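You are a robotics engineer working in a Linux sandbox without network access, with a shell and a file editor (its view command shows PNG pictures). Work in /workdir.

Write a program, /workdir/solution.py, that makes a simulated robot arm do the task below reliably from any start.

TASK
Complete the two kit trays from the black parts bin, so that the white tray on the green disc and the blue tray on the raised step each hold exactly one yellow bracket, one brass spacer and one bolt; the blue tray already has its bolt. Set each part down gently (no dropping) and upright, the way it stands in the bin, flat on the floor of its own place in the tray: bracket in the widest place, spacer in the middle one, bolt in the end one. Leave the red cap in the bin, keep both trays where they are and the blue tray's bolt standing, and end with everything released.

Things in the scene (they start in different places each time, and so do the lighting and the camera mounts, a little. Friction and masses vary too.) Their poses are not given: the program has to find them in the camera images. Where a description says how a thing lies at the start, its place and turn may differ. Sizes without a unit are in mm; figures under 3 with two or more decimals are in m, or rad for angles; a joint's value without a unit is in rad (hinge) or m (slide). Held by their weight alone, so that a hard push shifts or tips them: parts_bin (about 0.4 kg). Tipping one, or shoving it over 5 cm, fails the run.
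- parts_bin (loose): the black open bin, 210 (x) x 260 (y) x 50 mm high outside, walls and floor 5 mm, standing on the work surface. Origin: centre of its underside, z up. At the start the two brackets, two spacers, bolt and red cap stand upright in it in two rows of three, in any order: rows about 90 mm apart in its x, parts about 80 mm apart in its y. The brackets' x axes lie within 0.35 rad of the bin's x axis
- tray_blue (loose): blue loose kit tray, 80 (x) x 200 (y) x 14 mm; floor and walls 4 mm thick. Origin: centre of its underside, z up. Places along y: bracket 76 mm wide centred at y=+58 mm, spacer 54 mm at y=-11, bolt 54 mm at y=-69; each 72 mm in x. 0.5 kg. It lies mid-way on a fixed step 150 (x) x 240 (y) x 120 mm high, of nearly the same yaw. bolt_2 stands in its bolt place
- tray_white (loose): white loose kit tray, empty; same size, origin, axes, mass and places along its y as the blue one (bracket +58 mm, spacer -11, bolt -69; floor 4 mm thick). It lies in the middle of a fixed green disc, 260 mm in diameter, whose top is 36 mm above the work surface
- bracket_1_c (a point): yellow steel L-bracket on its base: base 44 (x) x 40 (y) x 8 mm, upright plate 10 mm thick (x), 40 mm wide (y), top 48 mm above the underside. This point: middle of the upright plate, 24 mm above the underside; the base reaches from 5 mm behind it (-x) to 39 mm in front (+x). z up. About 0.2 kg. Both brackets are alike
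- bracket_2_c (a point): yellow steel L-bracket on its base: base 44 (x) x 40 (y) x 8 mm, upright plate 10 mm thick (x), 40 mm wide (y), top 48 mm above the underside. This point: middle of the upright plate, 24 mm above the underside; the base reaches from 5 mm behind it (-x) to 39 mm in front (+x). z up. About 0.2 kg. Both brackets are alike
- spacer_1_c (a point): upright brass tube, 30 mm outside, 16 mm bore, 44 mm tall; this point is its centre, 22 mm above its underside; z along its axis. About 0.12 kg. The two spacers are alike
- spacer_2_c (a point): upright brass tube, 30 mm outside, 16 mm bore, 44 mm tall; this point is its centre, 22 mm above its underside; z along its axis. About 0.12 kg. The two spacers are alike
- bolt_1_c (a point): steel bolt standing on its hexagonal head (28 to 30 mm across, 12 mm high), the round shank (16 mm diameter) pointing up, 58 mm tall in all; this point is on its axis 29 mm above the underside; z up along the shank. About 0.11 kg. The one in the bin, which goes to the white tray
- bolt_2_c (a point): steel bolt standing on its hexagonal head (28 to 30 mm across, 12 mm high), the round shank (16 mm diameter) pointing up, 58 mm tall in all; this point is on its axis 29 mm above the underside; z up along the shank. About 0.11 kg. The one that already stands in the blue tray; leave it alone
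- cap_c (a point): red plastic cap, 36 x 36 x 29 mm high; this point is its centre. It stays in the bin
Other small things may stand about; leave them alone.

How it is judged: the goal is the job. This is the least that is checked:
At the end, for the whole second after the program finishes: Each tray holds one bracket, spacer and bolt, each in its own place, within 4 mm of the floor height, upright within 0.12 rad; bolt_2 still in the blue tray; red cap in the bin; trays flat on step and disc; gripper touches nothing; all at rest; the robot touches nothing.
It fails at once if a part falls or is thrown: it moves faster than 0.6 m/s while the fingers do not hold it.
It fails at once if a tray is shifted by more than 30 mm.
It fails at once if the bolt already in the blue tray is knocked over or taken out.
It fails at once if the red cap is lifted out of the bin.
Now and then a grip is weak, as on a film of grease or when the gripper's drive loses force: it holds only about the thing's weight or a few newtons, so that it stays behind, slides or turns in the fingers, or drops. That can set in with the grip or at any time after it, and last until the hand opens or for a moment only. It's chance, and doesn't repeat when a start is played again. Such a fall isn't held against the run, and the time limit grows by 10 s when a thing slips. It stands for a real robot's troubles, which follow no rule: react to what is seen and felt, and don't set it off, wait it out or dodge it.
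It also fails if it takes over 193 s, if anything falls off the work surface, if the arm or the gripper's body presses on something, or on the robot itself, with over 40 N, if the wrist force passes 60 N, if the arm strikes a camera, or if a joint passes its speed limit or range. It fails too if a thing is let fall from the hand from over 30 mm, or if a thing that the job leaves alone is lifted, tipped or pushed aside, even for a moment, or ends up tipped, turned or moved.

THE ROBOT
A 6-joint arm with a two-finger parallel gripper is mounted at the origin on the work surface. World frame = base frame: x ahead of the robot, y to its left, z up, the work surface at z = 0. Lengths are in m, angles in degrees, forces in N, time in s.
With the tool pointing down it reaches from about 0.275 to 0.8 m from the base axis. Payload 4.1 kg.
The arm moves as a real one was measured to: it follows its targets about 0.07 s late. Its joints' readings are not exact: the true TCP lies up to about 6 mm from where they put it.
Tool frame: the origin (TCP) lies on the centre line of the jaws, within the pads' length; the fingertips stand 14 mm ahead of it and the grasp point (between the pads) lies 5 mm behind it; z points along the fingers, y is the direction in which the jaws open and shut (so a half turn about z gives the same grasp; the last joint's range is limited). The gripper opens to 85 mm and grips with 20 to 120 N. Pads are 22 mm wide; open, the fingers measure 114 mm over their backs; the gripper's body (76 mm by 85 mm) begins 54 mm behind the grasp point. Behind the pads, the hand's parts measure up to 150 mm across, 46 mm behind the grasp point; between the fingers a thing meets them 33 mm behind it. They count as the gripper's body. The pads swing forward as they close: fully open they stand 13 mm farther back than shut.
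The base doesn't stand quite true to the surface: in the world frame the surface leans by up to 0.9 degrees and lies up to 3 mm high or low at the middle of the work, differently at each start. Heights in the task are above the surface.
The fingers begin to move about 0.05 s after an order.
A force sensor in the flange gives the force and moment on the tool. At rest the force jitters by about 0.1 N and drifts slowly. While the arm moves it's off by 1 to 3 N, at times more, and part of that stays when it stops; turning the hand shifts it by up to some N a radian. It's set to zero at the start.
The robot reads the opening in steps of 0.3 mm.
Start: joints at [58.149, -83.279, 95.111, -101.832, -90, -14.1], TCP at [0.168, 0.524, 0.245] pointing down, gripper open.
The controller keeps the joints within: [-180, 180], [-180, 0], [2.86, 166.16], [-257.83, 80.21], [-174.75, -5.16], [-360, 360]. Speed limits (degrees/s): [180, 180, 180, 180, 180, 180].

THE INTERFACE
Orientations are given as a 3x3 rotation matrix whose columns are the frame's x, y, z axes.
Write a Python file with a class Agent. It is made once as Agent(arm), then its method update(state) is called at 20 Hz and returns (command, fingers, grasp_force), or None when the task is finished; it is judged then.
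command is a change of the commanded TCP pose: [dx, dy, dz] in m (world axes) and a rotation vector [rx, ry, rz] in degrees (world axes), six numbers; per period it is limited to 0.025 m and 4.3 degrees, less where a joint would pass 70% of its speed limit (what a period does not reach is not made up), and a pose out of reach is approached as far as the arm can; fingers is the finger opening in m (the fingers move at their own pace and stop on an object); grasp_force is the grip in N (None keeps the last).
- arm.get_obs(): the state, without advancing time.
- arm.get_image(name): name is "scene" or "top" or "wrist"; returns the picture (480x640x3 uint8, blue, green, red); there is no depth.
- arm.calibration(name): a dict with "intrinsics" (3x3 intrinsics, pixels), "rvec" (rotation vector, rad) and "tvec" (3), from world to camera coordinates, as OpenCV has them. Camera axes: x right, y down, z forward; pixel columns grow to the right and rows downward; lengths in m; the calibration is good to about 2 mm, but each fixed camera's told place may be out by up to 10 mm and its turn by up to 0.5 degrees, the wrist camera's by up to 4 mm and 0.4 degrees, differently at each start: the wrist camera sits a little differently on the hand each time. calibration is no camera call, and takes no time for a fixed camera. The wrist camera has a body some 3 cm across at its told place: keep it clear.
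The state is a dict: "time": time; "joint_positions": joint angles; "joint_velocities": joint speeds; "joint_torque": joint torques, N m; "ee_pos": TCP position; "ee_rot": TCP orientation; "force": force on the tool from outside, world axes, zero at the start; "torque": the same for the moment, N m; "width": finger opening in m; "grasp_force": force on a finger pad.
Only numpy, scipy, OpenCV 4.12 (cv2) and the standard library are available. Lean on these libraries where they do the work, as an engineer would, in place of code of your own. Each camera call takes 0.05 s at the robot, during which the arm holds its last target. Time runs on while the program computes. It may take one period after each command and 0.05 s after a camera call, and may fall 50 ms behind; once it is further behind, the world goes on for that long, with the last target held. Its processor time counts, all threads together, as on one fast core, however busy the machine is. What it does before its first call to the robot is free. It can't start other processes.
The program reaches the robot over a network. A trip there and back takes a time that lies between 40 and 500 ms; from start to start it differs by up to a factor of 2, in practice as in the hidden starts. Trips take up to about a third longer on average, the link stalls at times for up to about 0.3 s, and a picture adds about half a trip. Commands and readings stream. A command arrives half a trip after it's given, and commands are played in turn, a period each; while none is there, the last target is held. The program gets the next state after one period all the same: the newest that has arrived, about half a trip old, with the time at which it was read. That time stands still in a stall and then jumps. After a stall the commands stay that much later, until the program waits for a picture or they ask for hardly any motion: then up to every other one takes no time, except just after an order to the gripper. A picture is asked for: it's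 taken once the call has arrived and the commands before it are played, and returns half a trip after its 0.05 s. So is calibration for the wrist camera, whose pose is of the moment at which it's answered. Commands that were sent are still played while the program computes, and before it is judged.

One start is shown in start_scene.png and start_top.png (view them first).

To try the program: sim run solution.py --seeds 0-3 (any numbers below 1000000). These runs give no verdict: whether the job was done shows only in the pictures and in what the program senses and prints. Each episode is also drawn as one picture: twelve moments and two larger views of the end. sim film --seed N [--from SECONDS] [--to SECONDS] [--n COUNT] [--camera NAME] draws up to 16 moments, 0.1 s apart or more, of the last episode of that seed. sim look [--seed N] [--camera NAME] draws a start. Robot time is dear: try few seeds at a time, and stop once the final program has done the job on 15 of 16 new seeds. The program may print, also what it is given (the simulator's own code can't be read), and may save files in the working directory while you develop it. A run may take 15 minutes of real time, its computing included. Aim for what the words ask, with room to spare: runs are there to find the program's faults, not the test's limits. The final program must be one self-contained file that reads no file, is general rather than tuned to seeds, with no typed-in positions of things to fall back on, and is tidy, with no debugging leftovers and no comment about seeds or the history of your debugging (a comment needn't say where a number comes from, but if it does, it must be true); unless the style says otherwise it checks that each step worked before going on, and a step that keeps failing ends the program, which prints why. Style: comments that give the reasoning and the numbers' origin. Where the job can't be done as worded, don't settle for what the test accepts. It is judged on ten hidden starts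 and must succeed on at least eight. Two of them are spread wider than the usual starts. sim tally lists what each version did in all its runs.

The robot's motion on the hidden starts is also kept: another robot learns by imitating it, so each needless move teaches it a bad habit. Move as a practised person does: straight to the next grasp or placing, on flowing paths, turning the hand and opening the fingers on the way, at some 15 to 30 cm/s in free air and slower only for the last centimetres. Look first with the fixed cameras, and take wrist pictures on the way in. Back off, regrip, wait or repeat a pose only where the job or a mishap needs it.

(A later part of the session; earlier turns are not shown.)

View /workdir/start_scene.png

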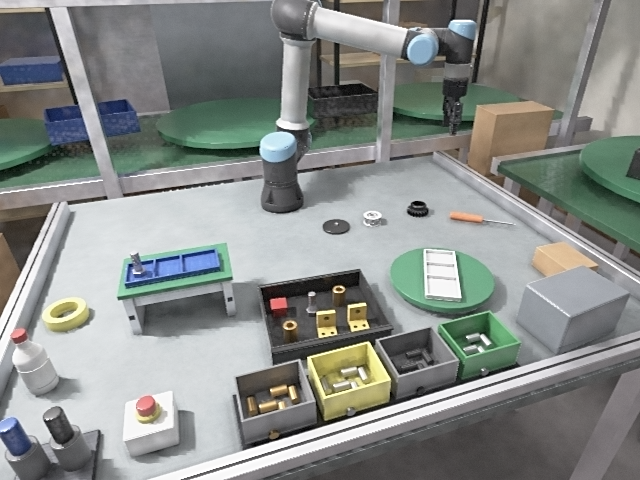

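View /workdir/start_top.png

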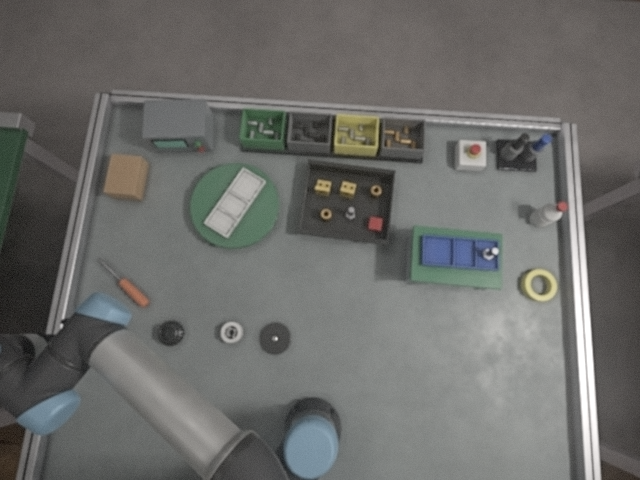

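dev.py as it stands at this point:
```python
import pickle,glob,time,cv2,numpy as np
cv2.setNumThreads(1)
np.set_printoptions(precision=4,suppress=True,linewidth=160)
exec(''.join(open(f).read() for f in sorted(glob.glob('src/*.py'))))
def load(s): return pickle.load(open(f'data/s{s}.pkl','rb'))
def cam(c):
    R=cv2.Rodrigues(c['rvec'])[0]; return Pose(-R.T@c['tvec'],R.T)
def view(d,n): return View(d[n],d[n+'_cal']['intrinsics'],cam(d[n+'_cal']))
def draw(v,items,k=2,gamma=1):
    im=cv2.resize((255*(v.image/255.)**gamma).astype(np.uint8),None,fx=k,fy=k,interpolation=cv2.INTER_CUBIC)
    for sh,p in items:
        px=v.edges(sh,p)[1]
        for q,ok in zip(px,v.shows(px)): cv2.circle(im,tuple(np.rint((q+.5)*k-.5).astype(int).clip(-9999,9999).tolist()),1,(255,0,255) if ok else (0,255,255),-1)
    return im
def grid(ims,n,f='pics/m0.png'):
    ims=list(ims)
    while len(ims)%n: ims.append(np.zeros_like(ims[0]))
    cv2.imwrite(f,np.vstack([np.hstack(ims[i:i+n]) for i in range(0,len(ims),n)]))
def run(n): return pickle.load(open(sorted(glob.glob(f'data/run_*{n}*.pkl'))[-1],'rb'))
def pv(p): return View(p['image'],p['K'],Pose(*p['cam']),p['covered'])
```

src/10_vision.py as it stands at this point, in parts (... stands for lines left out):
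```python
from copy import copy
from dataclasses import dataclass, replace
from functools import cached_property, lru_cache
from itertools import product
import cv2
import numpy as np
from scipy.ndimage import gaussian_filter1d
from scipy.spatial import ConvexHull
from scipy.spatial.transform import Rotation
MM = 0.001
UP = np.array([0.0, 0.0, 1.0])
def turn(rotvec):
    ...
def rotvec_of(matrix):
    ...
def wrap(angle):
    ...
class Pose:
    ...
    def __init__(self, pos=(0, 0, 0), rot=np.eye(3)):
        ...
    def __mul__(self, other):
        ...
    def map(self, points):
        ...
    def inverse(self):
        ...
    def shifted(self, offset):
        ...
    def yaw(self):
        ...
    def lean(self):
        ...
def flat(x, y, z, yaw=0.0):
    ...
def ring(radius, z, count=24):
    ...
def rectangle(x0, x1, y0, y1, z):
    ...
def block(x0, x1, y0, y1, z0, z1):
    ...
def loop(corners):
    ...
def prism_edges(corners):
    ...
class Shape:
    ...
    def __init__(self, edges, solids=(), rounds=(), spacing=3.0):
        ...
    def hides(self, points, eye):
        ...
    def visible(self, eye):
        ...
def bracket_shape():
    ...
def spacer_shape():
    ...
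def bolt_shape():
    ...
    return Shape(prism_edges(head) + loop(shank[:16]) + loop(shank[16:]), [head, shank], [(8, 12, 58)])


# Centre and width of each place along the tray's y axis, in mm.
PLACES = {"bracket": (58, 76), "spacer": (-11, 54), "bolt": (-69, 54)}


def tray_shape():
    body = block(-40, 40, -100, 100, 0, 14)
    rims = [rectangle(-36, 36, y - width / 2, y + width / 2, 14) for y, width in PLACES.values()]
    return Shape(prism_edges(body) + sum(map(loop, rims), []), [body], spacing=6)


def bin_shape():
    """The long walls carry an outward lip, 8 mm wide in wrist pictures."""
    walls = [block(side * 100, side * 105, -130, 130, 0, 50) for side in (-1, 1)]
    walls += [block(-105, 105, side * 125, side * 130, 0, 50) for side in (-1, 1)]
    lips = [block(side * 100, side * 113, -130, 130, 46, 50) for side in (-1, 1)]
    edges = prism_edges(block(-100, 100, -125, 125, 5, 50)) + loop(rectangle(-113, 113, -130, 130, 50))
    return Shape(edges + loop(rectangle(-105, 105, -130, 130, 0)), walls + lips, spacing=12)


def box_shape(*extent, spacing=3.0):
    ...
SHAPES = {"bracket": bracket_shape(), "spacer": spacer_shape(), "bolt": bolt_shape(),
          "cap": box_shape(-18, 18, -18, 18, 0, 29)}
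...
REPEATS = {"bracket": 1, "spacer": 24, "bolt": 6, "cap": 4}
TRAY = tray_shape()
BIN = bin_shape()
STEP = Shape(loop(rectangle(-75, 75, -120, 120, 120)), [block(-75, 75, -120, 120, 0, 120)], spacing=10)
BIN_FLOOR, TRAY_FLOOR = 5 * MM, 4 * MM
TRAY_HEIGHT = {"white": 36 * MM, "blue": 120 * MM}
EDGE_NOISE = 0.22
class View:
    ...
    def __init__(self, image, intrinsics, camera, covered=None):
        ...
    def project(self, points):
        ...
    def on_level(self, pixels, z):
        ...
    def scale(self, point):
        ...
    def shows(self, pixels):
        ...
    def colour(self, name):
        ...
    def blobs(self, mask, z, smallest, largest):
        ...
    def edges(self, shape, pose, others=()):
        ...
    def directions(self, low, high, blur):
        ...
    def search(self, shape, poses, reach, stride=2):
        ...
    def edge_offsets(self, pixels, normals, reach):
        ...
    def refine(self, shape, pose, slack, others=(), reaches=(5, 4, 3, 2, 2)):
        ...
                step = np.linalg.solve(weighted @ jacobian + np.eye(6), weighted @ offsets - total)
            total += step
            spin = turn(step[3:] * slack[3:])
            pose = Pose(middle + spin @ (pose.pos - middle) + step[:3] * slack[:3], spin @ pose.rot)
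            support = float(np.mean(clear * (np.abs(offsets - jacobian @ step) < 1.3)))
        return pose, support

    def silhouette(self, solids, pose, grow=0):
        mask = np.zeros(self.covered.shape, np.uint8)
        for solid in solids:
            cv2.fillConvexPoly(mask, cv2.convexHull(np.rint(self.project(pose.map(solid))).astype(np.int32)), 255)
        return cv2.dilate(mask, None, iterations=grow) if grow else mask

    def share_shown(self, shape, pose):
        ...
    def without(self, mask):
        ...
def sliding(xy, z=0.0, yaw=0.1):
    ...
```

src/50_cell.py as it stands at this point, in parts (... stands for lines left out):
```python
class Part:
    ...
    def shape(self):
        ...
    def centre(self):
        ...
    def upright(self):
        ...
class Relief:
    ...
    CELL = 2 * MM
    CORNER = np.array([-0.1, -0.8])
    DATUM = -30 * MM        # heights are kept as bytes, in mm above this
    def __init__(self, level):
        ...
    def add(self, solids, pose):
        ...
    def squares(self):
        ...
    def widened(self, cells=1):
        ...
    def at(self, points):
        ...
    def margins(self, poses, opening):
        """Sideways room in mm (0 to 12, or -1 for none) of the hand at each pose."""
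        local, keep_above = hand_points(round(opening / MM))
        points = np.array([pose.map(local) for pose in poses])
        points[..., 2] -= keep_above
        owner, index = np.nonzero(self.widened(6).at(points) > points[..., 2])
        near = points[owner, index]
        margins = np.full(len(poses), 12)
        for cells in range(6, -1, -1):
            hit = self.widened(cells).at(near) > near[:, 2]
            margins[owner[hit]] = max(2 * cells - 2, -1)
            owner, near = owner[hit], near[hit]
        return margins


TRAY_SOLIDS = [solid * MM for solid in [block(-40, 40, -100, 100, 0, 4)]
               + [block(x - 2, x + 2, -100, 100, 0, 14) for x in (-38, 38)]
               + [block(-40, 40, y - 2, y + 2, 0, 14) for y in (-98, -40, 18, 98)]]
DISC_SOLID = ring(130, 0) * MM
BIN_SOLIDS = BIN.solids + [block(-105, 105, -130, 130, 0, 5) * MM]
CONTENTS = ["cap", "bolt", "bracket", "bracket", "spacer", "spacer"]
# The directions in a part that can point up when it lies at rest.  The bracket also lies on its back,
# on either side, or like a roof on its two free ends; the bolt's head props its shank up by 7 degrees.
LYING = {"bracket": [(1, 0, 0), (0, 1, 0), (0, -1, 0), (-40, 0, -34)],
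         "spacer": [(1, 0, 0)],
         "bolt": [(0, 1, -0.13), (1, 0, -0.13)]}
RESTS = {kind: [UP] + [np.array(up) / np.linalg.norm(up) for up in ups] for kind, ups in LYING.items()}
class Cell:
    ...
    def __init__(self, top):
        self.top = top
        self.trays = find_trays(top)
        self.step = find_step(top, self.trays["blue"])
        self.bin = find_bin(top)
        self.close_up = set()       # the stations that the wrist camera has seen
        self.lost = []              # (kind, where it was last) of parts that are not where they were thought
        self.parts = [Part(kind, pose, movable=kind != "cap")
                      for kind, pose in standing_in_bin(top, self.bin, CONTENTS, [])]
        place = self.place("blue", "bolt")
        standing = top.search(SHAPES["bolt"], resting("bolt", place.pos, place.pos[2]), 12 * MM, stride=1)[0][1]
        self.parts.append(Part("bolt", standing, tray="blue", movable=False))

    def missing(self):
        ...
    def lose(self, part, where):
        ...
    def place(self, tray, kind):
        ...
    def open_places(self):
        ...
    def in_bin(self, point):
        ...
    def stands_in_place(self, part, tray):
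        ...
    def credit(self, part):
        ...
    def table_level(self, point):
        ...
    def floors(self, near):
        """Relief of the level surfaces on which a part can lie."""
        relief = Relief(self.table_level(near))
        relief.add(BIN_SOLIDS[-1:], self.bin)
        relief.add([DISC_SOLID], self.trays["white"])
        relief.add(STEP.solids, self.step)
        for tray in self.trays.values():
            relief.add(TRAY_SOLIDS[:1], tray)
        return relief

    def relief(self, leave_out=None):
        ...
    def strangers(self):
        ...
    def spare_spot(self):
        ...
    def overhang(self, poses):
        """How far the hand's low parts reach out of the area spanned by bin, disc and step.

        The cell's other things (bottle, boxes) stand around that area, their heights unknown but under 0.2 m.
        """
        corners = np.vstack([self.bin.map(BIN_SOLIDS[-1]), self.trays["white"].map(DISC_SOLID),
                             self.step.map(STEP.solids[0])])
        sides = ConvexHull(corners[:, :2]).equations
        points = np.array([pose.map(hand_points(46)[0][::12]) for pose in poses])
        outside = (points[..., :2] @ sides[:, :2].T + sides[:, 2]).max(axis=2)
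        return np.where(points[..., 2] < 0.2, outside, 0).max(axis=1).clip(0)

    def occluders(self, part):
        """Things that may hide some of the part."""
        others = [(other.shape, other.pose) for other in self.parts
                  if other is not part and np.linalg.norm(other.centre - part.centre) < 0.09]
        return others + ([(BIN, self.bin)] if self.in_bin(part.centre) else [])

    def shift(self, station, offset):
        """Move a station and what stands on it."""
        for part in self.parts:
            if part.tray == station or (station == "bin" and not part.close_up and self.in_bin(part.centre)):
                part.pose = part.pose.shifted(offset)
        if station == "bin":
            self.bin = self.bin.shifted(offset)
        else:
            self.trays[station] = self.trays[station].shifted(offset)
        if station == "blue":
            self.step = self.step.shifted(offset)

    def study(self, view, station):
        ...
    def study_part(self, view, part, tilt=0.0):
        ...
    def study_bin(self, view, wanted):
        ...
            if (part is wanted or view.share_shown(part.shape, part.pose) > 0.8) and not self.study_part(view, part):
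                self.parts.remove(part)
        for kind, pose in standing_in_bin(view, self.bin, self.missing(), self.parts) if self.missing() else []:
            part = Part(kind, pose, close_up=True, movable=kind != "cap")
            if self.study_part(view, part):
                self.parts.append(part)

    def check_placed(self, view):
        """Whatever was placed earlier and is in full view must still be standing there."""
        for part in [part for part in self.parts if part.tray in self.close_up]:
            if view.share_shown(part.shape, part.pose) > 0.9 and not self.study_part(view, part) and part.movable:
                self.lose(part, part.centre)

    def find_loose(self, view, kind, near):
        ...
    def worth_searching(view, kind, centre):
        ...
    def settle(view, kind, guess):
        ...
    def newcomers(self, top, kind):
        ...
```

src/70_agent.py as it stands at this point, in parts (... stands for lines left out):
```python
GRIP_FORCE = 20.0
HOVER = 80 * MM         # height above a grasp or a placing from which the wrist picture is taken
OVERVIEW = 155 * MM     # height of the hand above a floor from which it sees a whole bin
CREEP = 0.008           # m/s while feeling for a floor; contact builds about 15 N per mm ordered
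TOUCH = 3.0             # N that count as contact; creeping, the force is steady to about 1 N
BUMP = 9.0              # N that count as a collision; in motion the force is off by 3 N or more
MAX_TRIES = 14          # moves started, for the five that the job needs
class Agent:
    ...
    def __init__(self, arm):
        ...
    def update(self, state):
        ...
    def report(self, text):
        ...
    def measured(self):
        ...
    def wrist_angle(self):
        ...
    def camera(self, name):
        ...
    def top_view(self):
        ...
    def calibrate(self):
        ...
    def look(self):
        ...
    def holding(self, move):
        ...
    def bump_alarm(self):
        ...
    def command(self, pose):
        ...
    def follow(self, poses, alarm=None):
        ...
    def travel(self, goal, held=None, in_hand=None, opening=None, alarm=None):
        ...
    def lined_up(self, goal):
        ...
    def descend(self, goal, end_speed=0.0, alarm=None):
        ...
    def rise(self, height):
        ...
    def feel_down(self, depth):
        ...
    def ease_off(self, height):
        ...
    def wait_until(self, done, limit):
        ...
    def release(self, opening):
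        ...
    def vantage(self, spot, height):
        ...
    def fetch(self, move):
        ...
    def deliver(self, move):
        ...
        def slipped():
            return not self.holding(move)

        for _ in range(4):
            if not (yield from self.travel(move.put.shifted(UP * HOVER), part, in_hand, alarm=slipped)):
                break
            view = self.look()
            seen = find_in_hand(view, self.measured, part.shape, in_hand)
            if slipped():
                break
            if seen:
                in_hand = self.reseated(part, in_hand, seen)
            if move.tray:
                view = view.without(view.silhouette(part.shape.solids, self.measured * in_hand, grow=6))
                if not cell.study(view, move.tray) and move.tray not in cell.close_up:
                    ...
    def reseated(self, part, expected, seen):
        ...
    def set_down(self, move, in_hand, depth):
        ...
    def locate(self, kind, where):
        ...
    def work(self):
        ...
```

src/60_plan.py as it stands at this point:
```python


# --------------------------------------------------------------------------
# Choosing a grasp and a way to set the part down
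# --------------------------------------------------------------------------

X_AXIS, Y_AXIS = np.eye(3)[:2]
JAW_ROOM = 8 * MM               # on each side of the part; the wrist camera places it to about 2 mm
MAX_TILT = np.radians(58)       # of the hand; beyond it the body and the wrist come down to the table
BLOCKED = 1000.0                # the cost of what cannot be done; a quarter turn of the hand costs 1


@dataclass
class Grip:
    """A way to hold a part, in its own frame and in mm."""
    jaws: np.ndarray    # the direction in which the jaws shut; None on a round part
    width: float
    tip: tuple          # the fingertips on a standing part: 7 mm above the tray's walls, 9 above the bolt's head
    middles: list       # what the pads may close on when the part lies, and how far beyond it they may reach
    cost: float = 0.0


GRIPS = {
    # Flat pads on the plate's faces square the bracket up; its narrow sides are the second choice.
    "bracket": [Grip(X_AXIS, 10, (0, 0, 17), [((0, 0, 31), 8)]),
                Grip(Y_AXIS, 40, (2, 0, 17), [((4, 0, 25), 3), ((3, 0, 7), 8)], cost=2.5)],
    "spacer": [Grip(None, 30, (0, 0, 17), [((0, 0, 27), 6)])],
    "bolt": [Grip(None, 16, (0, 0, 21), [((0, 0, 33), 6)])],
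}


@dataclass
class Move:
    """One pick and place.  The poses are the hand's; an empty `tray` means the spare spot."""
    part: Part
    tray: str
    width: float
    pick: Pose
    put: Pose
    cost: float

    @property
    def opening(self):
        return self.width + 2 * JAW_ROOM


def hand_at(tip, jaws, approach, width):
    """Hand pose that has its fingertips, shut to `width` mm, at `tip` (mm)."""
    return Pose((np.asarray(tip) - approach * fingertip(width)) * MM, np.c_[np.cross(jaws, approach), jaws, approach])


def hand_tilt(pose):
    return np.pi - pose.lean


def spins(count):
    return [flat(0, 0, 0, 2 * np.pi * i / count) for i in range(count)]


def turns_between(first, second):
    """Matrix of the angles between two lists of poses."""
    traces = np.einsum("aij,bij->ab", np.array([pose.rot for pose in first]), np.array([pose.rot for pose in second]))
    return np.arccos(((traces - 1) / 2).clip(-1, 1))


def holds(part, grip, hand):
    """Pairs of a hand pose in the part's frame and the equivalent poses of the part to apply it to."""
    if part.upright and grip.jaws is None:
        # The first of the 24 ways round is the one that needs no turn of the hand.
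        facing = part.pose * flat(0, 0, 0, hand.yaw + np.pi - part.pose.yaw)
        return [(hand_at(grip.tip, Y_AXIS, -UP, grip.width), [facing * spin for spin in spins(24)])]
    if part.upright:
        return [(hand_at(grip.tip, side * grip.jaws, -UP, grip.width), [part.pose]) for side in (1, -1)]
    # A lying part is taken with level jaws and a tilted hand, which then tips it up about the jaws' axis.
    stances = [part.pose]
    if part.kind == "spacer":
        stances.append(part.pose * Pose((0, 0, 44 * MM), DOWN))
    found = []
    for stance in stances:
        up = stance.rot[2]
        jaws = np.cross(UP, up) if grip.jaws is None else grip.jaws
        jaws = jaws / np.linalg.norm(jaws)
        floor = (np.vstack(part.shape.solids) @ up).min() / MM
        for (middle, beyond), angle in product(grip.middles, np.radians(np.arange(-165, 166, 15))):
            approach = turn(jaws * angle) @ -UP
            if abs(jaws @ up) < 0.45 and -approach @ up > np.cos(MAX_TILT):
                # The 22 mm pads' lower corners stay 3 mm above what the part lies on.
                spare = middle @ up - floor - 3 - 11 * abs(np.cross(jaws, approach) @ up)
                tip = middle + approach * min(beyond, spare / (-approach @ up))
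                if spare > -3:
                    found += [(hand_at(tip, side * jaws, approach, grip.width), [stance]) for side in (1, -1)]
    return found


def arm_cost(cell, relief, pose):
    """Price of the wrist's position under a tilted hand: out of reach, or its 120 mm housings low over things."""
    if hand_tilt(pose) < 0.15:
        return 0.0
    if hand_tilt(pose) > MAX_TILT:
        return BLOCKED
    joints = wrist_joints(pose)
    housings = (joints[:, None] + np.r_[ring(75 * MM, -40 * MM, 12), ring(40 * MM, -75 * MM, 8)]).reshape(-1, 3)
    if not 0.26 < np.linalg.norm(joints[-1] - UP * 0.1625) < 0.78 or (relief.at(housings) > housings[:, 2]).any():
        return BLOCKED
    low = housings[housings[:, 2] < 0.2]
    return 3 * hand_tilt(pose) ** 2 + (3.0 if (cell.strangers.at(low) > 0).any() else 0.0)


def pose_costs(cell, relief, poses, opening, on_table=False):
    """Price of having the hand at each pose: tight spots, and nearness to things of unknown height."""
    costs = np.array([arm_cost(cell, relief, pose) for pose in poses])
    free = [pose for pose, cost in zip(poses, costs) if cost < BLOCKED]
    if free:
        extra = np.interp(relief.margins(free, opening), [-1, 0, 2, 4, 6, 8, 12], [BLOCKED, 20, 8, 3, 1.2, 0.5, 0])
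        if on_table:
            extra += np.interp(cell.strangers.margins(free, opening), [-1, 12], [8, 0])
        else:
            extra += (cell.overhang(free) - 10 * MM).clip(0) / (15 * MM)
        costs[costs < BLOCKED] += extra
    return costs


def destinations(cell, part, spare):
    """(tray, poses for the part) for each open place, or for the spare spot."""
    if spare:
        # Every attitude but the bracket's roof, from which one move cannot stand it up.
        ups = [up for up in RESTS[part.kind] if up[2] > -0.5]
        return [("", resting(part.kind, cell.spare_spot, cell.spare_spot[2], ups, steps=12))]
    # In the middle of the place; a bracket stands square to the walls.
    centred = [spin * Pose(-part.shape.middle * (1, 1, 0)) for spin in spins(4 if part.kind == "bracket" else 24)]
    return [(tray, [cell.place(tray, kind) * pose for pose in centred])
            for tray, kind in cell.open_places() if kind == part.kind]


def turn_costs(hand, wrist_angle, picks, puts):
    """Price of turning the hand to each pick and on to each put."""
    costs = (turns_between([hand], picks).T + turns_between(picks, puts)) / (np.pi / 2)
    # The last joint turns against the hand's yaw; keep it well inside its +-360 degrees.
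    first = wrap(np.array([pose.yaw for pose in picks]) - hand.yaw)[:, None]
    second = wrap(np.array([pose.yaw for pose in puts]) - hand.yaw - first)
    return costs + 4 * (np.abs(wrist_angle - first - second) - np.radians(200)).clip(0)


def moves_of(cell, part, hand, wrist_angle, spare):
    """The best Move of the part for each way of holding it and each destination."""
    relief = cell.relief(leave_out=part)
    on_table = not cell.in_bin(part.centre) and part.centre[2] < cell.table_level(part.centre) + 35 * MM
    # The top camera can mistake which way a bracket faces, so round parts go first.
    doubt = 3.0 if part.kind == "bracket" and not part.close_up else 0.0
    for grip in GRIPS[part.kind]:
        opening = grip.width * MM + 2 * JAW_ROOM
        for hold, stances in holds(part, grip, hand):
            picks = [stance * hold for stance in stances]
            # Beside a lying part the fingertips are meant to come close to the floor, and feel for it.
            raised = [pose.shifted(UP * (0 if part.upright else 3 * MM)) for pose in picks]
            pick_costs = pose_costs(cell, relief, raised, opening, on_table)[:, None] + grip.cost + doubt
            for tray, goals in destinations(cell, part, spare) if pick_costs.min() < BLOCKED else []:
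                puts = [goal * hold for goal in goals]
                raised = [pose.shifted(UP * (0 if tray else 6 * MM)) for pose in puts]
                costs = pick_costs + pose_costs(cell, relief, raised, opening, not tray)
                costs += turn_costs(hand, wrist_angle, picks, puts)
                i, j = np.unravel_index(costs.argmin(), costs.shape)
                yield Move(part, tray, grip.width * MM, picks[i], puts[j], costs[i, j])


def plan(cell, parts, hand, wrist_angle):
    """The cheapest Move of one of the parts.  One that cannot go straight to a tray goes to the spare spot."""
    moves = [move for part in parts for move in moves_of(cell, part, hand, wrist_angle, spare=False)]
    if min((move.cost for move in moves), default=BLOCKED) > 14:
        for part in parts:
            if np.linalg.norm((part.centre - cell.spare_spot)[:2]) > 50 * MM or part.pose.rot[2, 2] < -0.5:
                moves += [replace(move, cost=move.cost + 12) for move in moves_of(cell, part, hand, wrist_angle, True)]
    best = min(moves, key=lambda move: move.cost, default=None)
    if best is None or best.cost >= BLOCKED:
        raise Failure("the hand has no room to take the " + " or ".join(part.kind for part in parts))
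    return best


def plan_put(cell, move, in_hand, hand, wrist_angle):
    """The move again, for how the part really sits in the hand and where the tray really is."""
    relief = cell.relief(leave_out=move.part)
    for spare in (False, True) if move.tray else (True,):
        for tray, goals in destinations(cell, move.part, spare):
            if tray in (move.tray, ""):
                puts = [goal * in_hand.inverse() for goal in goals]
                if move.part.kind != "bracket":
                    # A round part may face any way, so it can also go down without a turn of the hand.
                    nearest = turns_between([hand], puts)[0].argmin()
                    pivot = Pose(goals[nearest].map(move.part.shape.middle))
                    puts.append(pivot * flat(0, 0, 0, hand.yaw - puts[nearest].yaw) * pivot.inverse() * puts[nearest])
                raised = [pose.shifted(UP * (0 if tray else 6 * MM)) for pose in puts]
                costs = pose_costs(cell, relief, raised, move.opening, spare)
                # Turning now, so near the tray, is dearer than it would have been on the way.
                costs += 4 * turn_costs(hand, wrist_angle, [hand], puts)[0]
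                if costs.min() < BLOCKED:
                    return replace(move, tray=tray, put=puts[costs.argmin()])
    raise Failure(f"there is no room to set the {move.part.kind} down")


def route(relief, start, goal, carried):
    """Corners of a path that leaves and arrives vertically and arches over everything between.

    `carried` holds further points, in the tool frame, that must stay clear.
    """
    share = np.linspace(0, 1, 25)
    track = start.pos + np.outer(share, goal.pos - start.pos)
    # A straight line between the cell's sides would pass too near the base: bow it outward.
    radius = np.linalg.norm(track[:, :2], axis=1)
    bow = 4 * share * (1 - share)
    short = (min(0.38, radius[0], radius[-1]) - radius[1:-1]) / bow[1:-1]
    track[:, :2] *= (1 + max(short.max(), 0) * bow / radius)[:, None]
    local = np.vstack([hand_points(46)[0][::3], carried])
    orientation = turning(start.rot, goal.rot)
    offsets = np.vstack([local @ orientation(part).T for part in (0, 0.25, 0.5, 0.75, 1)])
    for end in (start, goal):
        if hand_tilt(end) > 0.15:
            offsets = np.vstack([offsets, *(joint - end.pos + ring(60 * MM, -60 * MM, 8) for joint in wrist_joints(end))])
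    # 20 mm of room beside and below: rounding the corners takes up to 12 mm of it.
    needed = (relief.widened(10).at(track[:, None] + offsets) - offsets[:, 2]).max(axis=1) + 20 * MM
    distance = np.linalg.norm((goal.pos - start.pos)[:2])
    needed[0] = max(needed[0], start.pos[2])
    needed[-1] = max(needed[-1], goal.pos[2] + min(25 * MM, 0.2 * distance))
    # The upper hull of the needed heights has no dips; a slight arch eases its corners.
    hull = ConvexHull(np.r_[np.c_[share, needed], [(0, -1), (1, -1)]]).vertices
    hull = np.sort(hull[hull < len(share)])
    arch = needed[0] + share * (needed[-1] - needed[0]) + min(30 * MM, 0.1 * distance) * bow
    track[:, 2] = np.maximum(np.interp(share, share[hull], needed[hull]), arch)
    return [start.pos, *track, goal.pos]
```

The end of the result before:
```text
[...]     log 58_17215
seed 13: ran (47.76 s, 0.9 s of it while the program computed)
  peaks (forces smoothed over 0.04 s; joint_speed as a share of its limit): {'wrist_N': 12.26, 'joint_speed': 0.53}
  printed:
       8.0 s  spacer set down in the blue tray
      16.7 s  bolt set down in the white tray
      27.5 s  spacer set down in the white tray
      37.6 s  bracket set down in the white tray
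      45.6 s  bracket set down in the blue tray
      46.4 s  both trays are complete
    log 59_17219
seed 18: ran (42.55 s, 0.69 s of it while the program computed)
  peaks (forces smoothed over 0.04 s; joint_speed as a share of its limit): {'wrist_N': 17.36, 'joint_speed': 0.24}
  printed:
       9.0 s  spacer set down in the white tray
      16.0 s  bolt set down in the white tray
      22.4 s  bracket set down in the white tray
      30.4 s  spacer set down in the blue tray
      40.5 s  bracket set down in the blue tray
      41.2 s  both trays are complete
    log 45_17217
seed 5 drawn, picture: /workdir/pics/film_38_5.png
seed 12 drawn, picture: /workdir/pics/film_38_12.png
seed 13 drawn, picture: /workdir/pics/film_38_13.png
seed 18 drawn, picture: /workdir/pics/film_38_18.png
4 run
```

```bash
cd /workdir; cat > show.py <<'E'
import sys
from dev import *
d=run(sys.argv[1]);P=d['pics'];idx=[int(x) for x in sys.argv[2:]] or range(len(P))
ims=[]
for i in idx:
    p=P[i];v=pv(p);q=P[min(i+1,len(P)-1)]
    it=[(SHAPES[k],Pose(a,b)) for k,a,b,t in q['parts']]+[(TRAY,Pose(*x)) for x in q['trays'].values()]+([(BIN,Pose(*q['bin']))] if q['bin'] else [])
    im=draw(v,[x for x in it if v.share_shown(*x)>0.05],1);cv2.putText(im,f"{i} {p['who']} {p['state']['time']:.1f}",(5,20),0,.7,(0,0,255),2);ims.append(im if len(idx)<10 else cv2.resize(im,None,fx=.6,fy=.6,interpolation=cv2.INTER_AREA))
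grid(ims,min(len(ims),3) if len(idx)<10 else 5)
E
python3 show.py 17215 0 1 2 3 4 5
```

View /workdir/pics/m0.png

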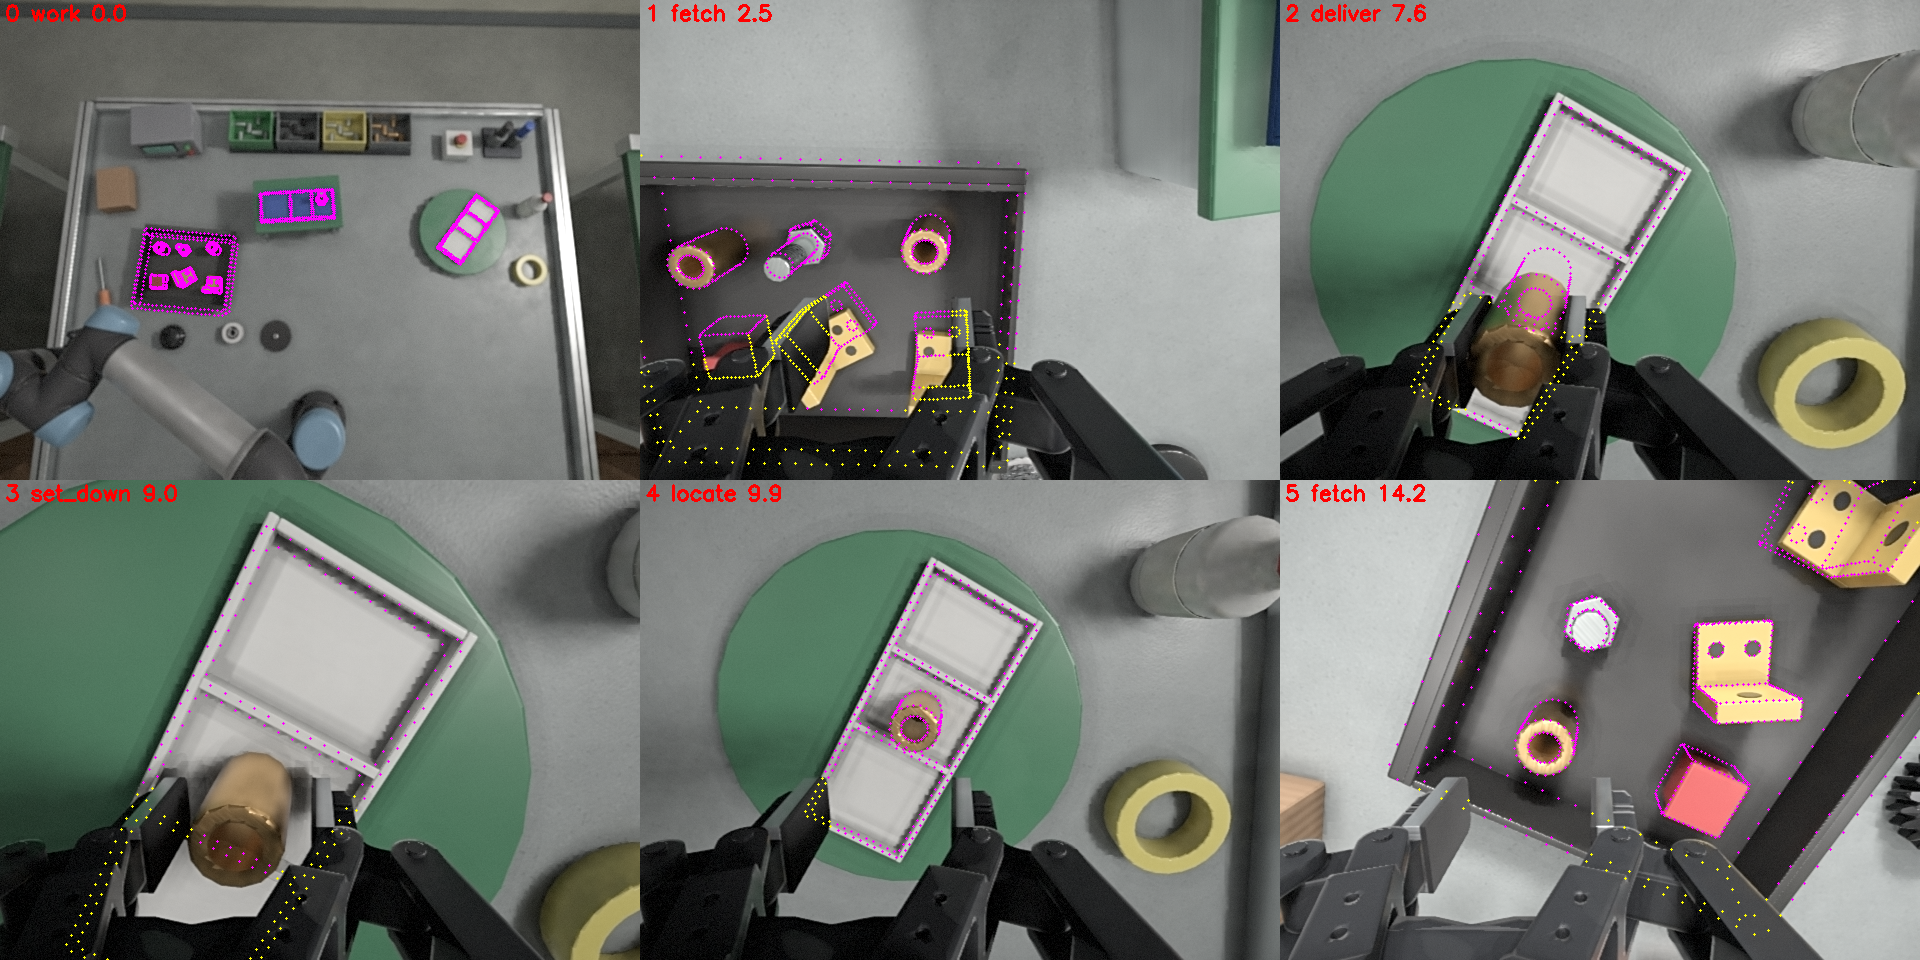

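```bash
cd /workdir; cat > t9.py <<'E'
from dev import *
for f in sorted(glob.glob('data/run_*')):
    d=pickle.load(open(f,'rb'));P=d['pics'];print(f)
    c=Cell(pv(P[0]));seen=set()
    for i,p in enumerate(P):
        if p['who']=='fetch' and (i==1 or i==4): shape,old,name=BIN,c.bin,'bin'
        elif p['who']=='deliver':
            H=p['state']['ee_pos'];name=min(c.trays,key=lambda k:np.linalg.norm(c.trays[k].pos-H));shape,old=TRAY,c.trays[name]
            if name in seen: continue
            seen.add(name)
        else: continue
        v=pv(p);t=time.time()
        if shape is TRAY: v.covered[270:,170:310]=255
        G=[Pose(old.pos+UP*z*MM,turn(UP*y)@old.rot) for z in range(-12,13,3) for y in (-.04,-.02,0,.02,.04)]
        R=v.search(shape,G,.033,2);t1=time.time()-t
        F=[]
        for sc,g in R[:8]:
            q,s=v.refine(shape,g,sliding(.003,.004,.03),reaches=(4,3,2));F.append((s,v.search(shape,[q],0,1)[0][0],sc,(q.pos-old.pos)*1000))
        U=[]
        for x in F:
            if all(np.linalg.norm(x[3]-u[3])>1 for u in U):U.append(x)
        print('  ',name,round(t1,3),' | '.join(f'{s:.2f} {e:.2f} {sc:.2f} {o.round(1)}' for s,e,sc,o in U[:4]))
E
python3 t9.py
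```

```text
data/run_41_17214.pkl
   bin 0.095 0.81 0.44 0.38 [-3.8  4.  -3.8] | 0.65 0.42 0.33 [-4.3  3.4 -4.7] | 0.61 0.38 0.33 [-4.1  2.1 -5.7] | 0.36 0.28 0.32 [10.9  2.8 -1.1]
   white 0.131 0.97 0.67 0.61 [ 0.6  2.  -8.6] | 0.79 0.57 0.52 [2.3 2.7 3.8]
   bin 0.086 0.64 0.31 0.29 [ -1.8   3.7 -13.2] | 0.64 0.29 0.28 [-2.6  3.7 -9.6] | 0.64 0.29 0.26 [-3.1  3.3 -2.5] | 0.64 0.29 0.26 [-2.7  3.7 -6.8]
   blue 0.148 0.90 0.72 0.66 [  5.3   0.6 -12.1] | 0.62 0.68 0.62 [  6.7   0.2 -11.6] | 0.52 0.64 0.62 [  7.9   0.1 -10.7] | 0.51 0.63 0.62 [ 7.5  0.9 -8.1]
data/run_44_13664.pkl
   bin 0.071 0.80 0.37 0.30 [-9.3  3.9 -8. ] | 0.47 0.28 0.26 [-7.7  7.4 -7.9] | 0.55 0.29 0.25 [-8.5  2.  -9.2]
   white 0.13 0.83 0.72 0.64 [-15.1  -1.2  -4.5] | 0.64 0.62 0.61 [-17.6  -1.8  -7.8] | 0.60 0.60 0.56 [-15.   -3.2  -4.9]
   bin 0.101 0.41 0.23 0.26 [-9.8  6.4 -8.2] | 0.56 0.28 0.25 [ -9.8   5.6 -10. ] | 0.48 0.22 0.23 [-10.5   5.1  -5.4] | 0.32 0.16 0.22 [-12.7   4.3  -1.4]
   blue 0.066 0.94 0.55 0.50 [-10.    5.8  -7.4] | 0.62 0.46 0.46 [ -7.6   5.6 -14.7] | 0.79 0.52 0.45 [ -7.8   6.5 -18.5]
data/run_45_17217.pkl
   bin 0.067 0.81 0.58 0.47 [-1.6 -3.7 -5.7] | 0.69 0.50 0.42 [  0.3  -3.8 -10.8] | 0.45 0.43 0.37 [-2.7 -8.3 -8.9] | 0.70 0.50 0.36 [-1.2  1.4 -5.3]
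   white 0.069 0.97 0.71 0.64 [-6.8  2.8 -4.4] | 0.81 0.60 0.55 [ -7.4   5.6 -16.7] | 0.88 0.61 0.55 [-6.4  4.   7.1]
   bin 0.114 0.77 0.31 0.26 [-1.7 -3.6 -4.8] | 0.57 0.28 0.24 [-3.1 -4.3 -5.9] | 0.70 0.26 0.23 [-2.1 -1.6 -1.7] | 0.50 0.24 0.22 [-4.  -4.3 -6.9]
   blue 0.112 0.95 0.68 0.64 [-8.1  0.6 -4.4] | 0.68 0.60 0.58 [ -8.2  -0.2 -10. ] | 0.87 0.57 0.54 [-8.3  2.   6.2]
data/run_58_17215.pkl
   bin 0.07 0.53 0.20 0.25 [12.5 -4.2 -0.9] | 0.50 0.24 0.25 [  8.7  -6.5 -15.6] | 0.45 0.16 0.25 [ 12.3 -11.1   0.5] | 0.49 0.19 0.25 [11.2 -5.5 -9.3]
   white 0.103 0.98 0.50 0.46 [ 1.1 -0.8 -1.7] | 0.71 0.44 0.41 [  2.    0.2 -13.5]
   blue 0.094 0.95 0.52 0.49 [-0.3 -6.5 -5.1] | 0.64 0.43 0.47 [ 0.2 -8.9 -3.9] | 0.62 0.47 0.45 [-0.1 -8.3 -4.8] | 0.62 0.45 0.44 [-0.4 -8.4 -6.1]
data/run_59_17219.pkl
   bin 0.097 0.66 0.41 0.37 [-15.3  -5.7  -4.9] | 0.71 0.44 0.36 [-14.3  -4.9  -3.3] | 0.53 0.36 0.34 [-16.   -4.9  -5.6] | 0.76 0.44 0.33 [-13.4  -4.7  -2.6]
   blue 0.09 0.96 0.72 0.64 [-8.4 -0.4 -7.4] | 0.54 0.59 0.58 [ -6.7  -1.7 -11. ] | 0.71 0.70 0.57 [-9.  -1.2 -9.4] | 0.80 0.60 0.56 [-4.9  0.   2.8]
   bin 0.2 0.53 0.23 0.31 [-18.1  -1.5  -8. ] | 0.66 0.34 0.28 [-14.8  -5.3  -6.7] | 0.29 0.14 0.27 [-16.9  -2.5 -11.1] | 0.61 0.31 0.26 [-14.   -3.1  -1.7]
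   white 0.108 0.97 0.66 0.60 [-8.5  2.  -6.6] | 0.81 0.61 0.52 [-9.3 -2.2 -6.5]
data/run_63_13663.pkl
   bin 0.075 0.67 0.47 0.37 [-13.    0.7  -0.4] | 0.66 0.44 0.37 [-14.4   1.1  -1.7] | 0.60 0.38 0.34 [-17.4   2.5  -6.3] | 0.57 0.43 0.33 [-12.3   0.3   1.2]
   white 0.078 0.80 0.83 0.76 [-5.9  4.5 -9.9] | 0.70 0.81 0.72 [-5.5  5.  -8. ]
   bin 0.175 0.72 0.36 0.26 [-15.2   1.8  -3.9] | 0.64 0.31 0.25 [ -9.6  -4.  -12.5] | 0.51 0.25 0.23 [-15.9   3.4  -1.4] | 0.47 0.23 0.22 [-17.2   4.9   0.1]
   blue 0.079 0.63 0.43 0.52 [-11.6   8.9   3.8] | 0.91 0.58 0.51 [-8.4  7.3 -5.8] | 0.71 0.48 0.51 [ -6.4  12.  -16.6] | 0.63 0.54 0.50 [-8.6  8.8 -4.9]
```

```bash
cd /workdir; python3 - <<'E'
s=open('src/10_vision.py').read()
a=s.index("def tray_shape");b=s.index("def bin_shape")
s=s[:a]+'''def tray_shape():
    walls = [block(x - 2, x + 2, -100, 100, 0, 14) for x in (-38, 38)]
    walls += [block(-40, 40, y - 2, y + 2, 0, 14) for y in (-98, -40, 18, 98)]
    rims = [rectangle(-36, 36, y - width / 2, y + width / 2, z) for y, width in PLACES.values() for z in (4, 14)]
    edges = prism_edges(block(-40, 40, -100, 100, 0, 14)) + sum(map(loop, rims), [])
    return Shape(edges, [block(-40, 40, -100, 100, 0, 4)] + walls, spacing=8)


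'''+s[b:]
s=s.replace("walls + lips, spacing=12)","[block(-105, 105, -130, 130, 0, 5)] + walls + lips, spacing=12)")
s=s.replace('''    def silhouette(''','''    def best_fit(self, shape, guesses, slack, others=()):
        """Refine each guess and keep the one with most support."""
        return max((self.refine(shape, guess, slack, others) for guess in guesses), key=lambda fit: fit[1])

    def silhouette(''')
open('src/10_vision.py','w').write(s)

s=open('src/50_cell.py').read()
a=s.index("TRAY_SOLIDS = ");b=s.index("CONTENTS =")
s=s[:a]+"DISC_SOLID = ring(130, 0) * MM\n"+s[b:]
s=s.replace("BIN_SOLIDS[-1:]","BIN.solids[:1]").replace("BIN_SOLIDS[-1]","BIN.solids[0]").replace("BIN_SOLIDS","BIN.solids").replace("TRAY_SOLIDS","TRAY.solids")
a=s.index("    def shift(");b=s.index("    def check_placed")
s=s[:a]+'''    def shift_tray(self, name, offset):
        """Move a tray with what stands in it, and its step."""
        self.trays[name] = self.trays[name].shifted(offset)
        for part in self.parts:
            if part.tray == name:
                part.pose = part.pose.shifted(offset)
        if name == "blue":
            self.step = self.step.shifted(offset)

    def study_tray(self, view, name):
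        """Refit a tray to a wrist picture.  Returns whether it was recognised."""
        old = self.trays[name]
        others = [(part.shape, part.pose) for part in self.parts if part.tray == name]
        pose, support = old, 0.0
        if name in self.close_up:
            pose, support = view.refine(TRAY, view.search(TRAY, [old], 5 * MM)[0][1], sliding(3 * MM, MM, 0.02), others)
        if support < 0.7:
            # From the top camera a tray is known to about 20 mm, and to 12 mm in height as the table leans.
            slack = sliding(3 * MM, 4 * MM, 0.03)
            guesses = [Pose(old.pos + UP * z * MM, turn(UP * yaw) @ old.rot)
                       for z, yaw in product((-10, -5, 0, 5, 10), (-0.03, 0, 0.03))]
            fit = view.best_fit(TRAY, [guess for _, guess in view.search(TRAY, guesses, 25 * MM)[:3]], slack, others)
            if fit[1] < 0.88:
                # A wall's foot is easily taken for its top, which puts the tray too near or too far.
                ray = (fit[0].pos - view.camera.pos) / (fit[0].pos - view.camera.pos)[2]
                fit = view.best_fit(TRAY, [fit[0].shifted(ray * z * MM) for z in (0, -11, -5, 5, 11)], slack, others)
            if name == "white" and name not in self.close_up:
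                # From close the dividers settle which way round it lies; the blue one's bolt has done so.
                fit = view.best_fit(TRAY, [fit[0], fit[0] * flat(0, 0, 0, np.pi)], slack)
            pose, support = fit if fit[1] > support + 0.05 else (pose, support)
        if support < 0.55:
            return False
        self.shift_tray(name, pose.pos - old.pos)
        self.trays[name] = pose
        self.close_up.add(name)
        return True

    def study_part(self, view, part, tilt=0.0):
        """Refit a part to a wrist picture, letting it tip by about `tilt`.  Returns whether it was recognised."""
        guesses = [part.pose] if part.close_up else resting(part.kind, part.centre, part.pose.pos[2])
        found = view.search(part.shape, guesses, (7 if part.close_up else 14) * MM)
        pose, support = view.best_fit(part.shape, [guess for _, guess in found[:2]],
                                      (3 * MM, 3 * MM, 2 * MM, tilt, tilt, 0.15), self.occluders(part))
        if support < 0.45:
            return False
        part.pose, part.close_up = pose, True
        return True

    def register(self, view):
        """Take out the top camera's error, most of which is common to the cell, by the first wrist picture.

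        The parts serve for this: the bin's many parallel edges are too easily confused.
        """
        offsets = []
        for part in self.parts:
            if not part.tray and part.kind != "bolt" and view.share_shown(part.shape, part.pose) > 0.6:
                guesses = [part.pose.shifted(UP * z * MM) for z in (-8, 0, 8)]
                pose, support = view.best_fit(part.shape, [view.search(part.shape, guesses, 30 * MM, 3)[0][1]],
                                              sliding(3 * MM, 5 * MM, 0.2))
                if support > 0.55:
                    offsets.append(pose.map(part.shape.middle) - part.centre)
        offset = np.median(offsets, axis=0) if offsets else np.zeros(3)
        self.bin = self.bin.shifted(offset)
        for name in self.trays:
            self.shift_tray(name, offset)
        for part in self.parts:
            if not part.tray:
                part.pose = part.pose.shifted(offset)
        self.close_up.add("bin")

    def study_bin(self, view, wanted):
        """Refit the bin and the parts not yet seen from close; then look for any that are missing."""
        if "bin" not in self.close_up:
            self.register(view)
        shown = view.share_shown(BIN, self.bin)
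        # The bin's pose is kept from the picture in which most of its edges were found.
        if 0.8 * shown > self.bin_evidence:
            guesses = [self.bin * flat(0, 0, 0, yaw) for yaw in (-0.04, -0.02, 0, 0.02, 0.04)]
            found = view.search(BIN, guesses, 20 * MM)
            pose, support = view.best_fit(BIN, [guess for _, guess in found[:3]], sliding(3 * MM, MM, 0.03))
            if support > 0.45 and support * shown > self.bin_evidence:
                self.bin, self.bin_evidence = pose, support * shown
        for part in [part for part in self.parts if not part.tray and not part.close_up]:
            if (part is wanted or view.share_shown(part.shape, part.pose) > 0.8) and not self.study_part(view, part):
                self.parts.remove(part)
        for kind, pose in standing_in_bin(view, self.bin, self.missing(), self.parts) if self.missing() else []:
            part = Part(kind, pose, close_up=True, movable=kind != "cap")
            if self.study_part(view, part):
                self.parts.append(part)

'''+s[b:]
s=s.replace("        self.lost = []  ","        self.bin_evidence = 0.0     # the share of the bin's edges on which its pose rests\n        self.lost = []  ")
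open('src/50_cell.py','w').write(s)
s=open('src/70_agent.py').read()
s=s.replace("cell.study(view, move.tray)","cell.study_tray(view, move.tray)")
open('src/70_agent.py','w').write(s)
s=open('src/60_plan.py').read()
s=s.replace('''            for tray, goals in destinations(cell, part, spare) if pick''','''            if "bin" not in cell.close_up:
                # On the first way in, the camera should have the whole bin before it, clear of the fingers.
                aims = np.array([pose.map((35 * MM, 0, 0)) for pose in picks])
                pick_costs += np.linalg.norm((aims - cell.bin.pos)[:, :2], axis=1, keepdims=True) / (30 * MM)
            for tray, goals in destinations(cell, part, spare) if pick''')
open('src/60_plan.py','w').write(s)
E
cat > t10.py <<'E'
from dev import *
import sys
ims=[]
for f in sorted(glob.glob('data/run_*')):
    d=pickle.load(open(f,'rb'));P=d['pics'];print(f)
    c=Cell(pv(P[0]));b0=c.bin.pos
    v=pv(P[1]);t=time.time();c.study_bin(v,None);print('  bin',(c.bin.pos-b0)*1000,round(c.bin_evidence,2),round(time.time()-t,3),[(p.kind[:3],round(p.pose.pos[2]*1000-5,1)) for p in c.parts if p.close_up],c.missing())
    ims.append(draw(v,[(BIN,c.bin)]+[(p.shape,p.pose) for p in c.parts],1))
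    for i,p in enumerate(P):
        if p['who']!='deliver':continue
        H=p['state']['ee_pos'];name=min(c.trays,key=lambda k:np.linalg.norm(c.trays[k].pos-H));v=pv(p);v.covered[270:,170:310]=255
        t=time.time();ok=c.study_tray(v,name);t=time.time()-t
        print('  ',name,ok,c.trays[name].pos*1000,round(np.degrees(c.trays[name].yaw),1),round(v.refine(TRAY,c.trays[name],np.zeros(6),reaches=(2,))[1],2),round(t,3))
grid(ims[-6:],3)
E
python3 t10.py; python3 - <<'E'
from dev import *
for s in range(24):
    v=view(load(s),'top');tr=find_trays(v);o=[]
    for n,p in tr.items():
        q=v.refine(TRAY,p*flat(0,0,0,np.pi),sliding(.005),reaches=(2,2))[0]
        o.append((round(np.degrees(p.yaw)),round(v.search(TRAY,[p],0,1)[0][0]-v.search(TRAY,[q],0,1)[0][0],2)))
    print(o,end=' ')
E
```

```text
data/run_41_17214.pkl
  bin [-3.7729  3.9595 -3.8822] 0.46 0.109 [('bra', np.float64(-3.5)), ('bra', np.float64(-4.0)), ('spa', np.float64(-4.5)), ('bol', np.float64(-4.2))] []
   white True [ 467.6316 -115.9158   27.4558] 117.2 0.83 0.079
   white True [ 467.6777 -116.5755   27.6085] 117.3 0.84 0.007
   blue True [ 419.0986 -389.5258  107.5633] -12.7 0.82 0.071
   blue True [ 421.2246 -388.8472  119.533 ] -12.9 0.62 0.068
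   white True [ 468.2458 -115.8297   27.5278] 117.2 0.64 0.073
data/run_44_13664.pkl
  bin [-9.1984  3.7349 -9.2961] 0.4 0.061 [('spa', np.float64(-10.0)), ('spa', np.float64(-10.2)), ('bol', np.float64(-9.5))] []
   white True [466.194  261.6963  31.5437] 93.1 0.73 0.075
   white True [467.1193 260.5466  32.1236] 93.0 0.77 0.01
   blue True [441.7947 -80.0769 112.7288] -24.7 0.7 0.068
   blue True [442.3408 -80.6235 115.2784] -24.6 0.76 0.112
   white True [465.8129 261.6643  31.9554] 93.0 0.79 0.009
   white True [465.5069 260.325   33.4046] 93.1 0.78 0.016
   blue True [441.1413 -86.548  100.5544] -24.8 0.63 0.072
   blue True [442.8319 -85.3365 100.7039] -24.5 0.72 0.008
   white True [466.0637 262.2627  31.7311] 93.1 0.74 0.007
   white True [466.5881 260.9573  32.6824] 93.0 0.74 0.008
data/run_45_17217.pkl
  bin [-1.8268 -3.7141 -4.7047] 0.59 0.084 [('cap', np.float64(-4.6)), ('bra', np.float64(-3.3)), ('spa', np.float64(-3.8))] []
   white True [494.905   47.1213  43.1511] 1.8 0.85 0.074
   white True [494.4315  45.1154  43.5098] 1.8 0.77 0.009
   white True [492.4883  47.1717  43.335 ] 1.7 0.63 0.064
   blue True [454.8918 450.587  115.6582] 19.2 0.92 0.045
   blue True [455.1741 450.3288 115.4799] 19.3 0.77 0.007
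data/run_58_17215.pkl
  bin [ 11.1497  -5.5065 -10.0501] 0.23 0.055 [('spa', np.float64(-10.6)), ('spa', np.float64(-10.0)), ('bol', np.float64(-9.5))] []
   white True [ 531.9231 -428.7523   34.4387] 53.1 0.81 0.07
   blue True [572.771   62.5517 114.8349] 5.0 0.87 0.067
   white True [ 531.8219 -429.9352   33.9491] 53.1 0.76 0.008
   blue True [573.5493  62.5343 114.5178] 5.0 0.72 0.008
   white True [ 531.6453 -427.4813   34.3878] 53.1 0.73 0.008
data/run_59_17219.pkl
  bin [-12.976   -7.9156  -9.68  ] 0.33 0.127 [('cap', np.float64(-9.7)), ('bra', np.float64(-9.7)), ('bra', np.float64(-7.9)), ('spa', np.float64(-9.4)), ('spa', np.float64(-9.8)), ('bol', np.float64(-8.7))] []
   blue True [587.4741 -81.723  112.9669] -15.1 0.83 0.074
   white True [ 478.1614 -387.9769   29.83  ] -10.6 0.79 0.078
   white True [ 478.3001 -388.2211   29.6195] -10.6 0.81 0.008
   white True [ 476.8464 -390.1659   28.4083] -10.7 0.84 0.009
   blue True [586.1404 -84.2316 112.3717] -15.2 0.76 0.01
data/run_63_13663.pkl
  bin [-19.0973   7.5736  -8.9677] 0.32 0.094 [('cap', np.float64(-7.8)), ('bra', np.float64(-7.0)), ('spa', np.float64(-8.6)), ('bol', np.float64(-7.8))] []
   white True [ 436.9274 -396.3286   26.1622] -130.7 0.66 0.075
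   white True [ 436.8372 -396.4408   26.0317] -130.7 0.71 0.01
   white True [ 436.6568 -397.0145   28.7738] -130.8 0.7 0.073
   white True [ 433.2608 -395.393    22.6642] -130.7 0.75 0.091
   white True [ 436.0531 -398.3185   28.5499] -130.9 0.63 0.072
   white True [ 435.865  -397.9393   30.9928] -131.5 0.82 0.105
   blue True [ 622.4897 -104.1946  104.0255] 10.9 0.79 0.071
   blue True [ 622.5901 -103.1677  110.384 ] 10.9 0.67 0.094
   blue True [ 621.1801 -102.8007  110.7182] 11.0 0.57 0.077
   blue True [ 621.6288 -101.9136  115.7561] 11.5 0.63 0.089
[(-132, 0.1), (10, 0.18)] [(22, 0.05), (-10, 0.06)] [(93, 0.12), (-26, 0.2)] [(-29, 0.17), (-26, 0.13)] [(-20, 0.1), (-7, 0.09)] [(116, 0.08), (-14, 0.1)] [(-39, 0.05), (-7, 0.11)] [(-134, 0.14), (-16, 0.18)] [(-57, 0.1), (16, 0.13)] [(-90, 0.09), (12, 0.24)] [(-139, 0.01), (-16, 0.1)] [(11, 0.08), (11, 0.09)] [(53, 0.09), (5, 0.19)] [(-11, 0.1), (-16, 0.15)] [(118, 0.16), (2, 0.08)] [(119, 0.11), (8, 0.1)] [(54, 0.13), (6, 0.16)] [(-114, 0.08), (-21, 0.13)] [(1, 0.06), (19, 0.12)] [(-34, 0.15), (-2, 0.08)] [(-115, 0.09), (18, 0.08)] [(-101, 0.14), (-35, 0.14)] [(-123, 0.13), (19, 0.13)] [(-7, 0.1), (-16, 0.07)]
```

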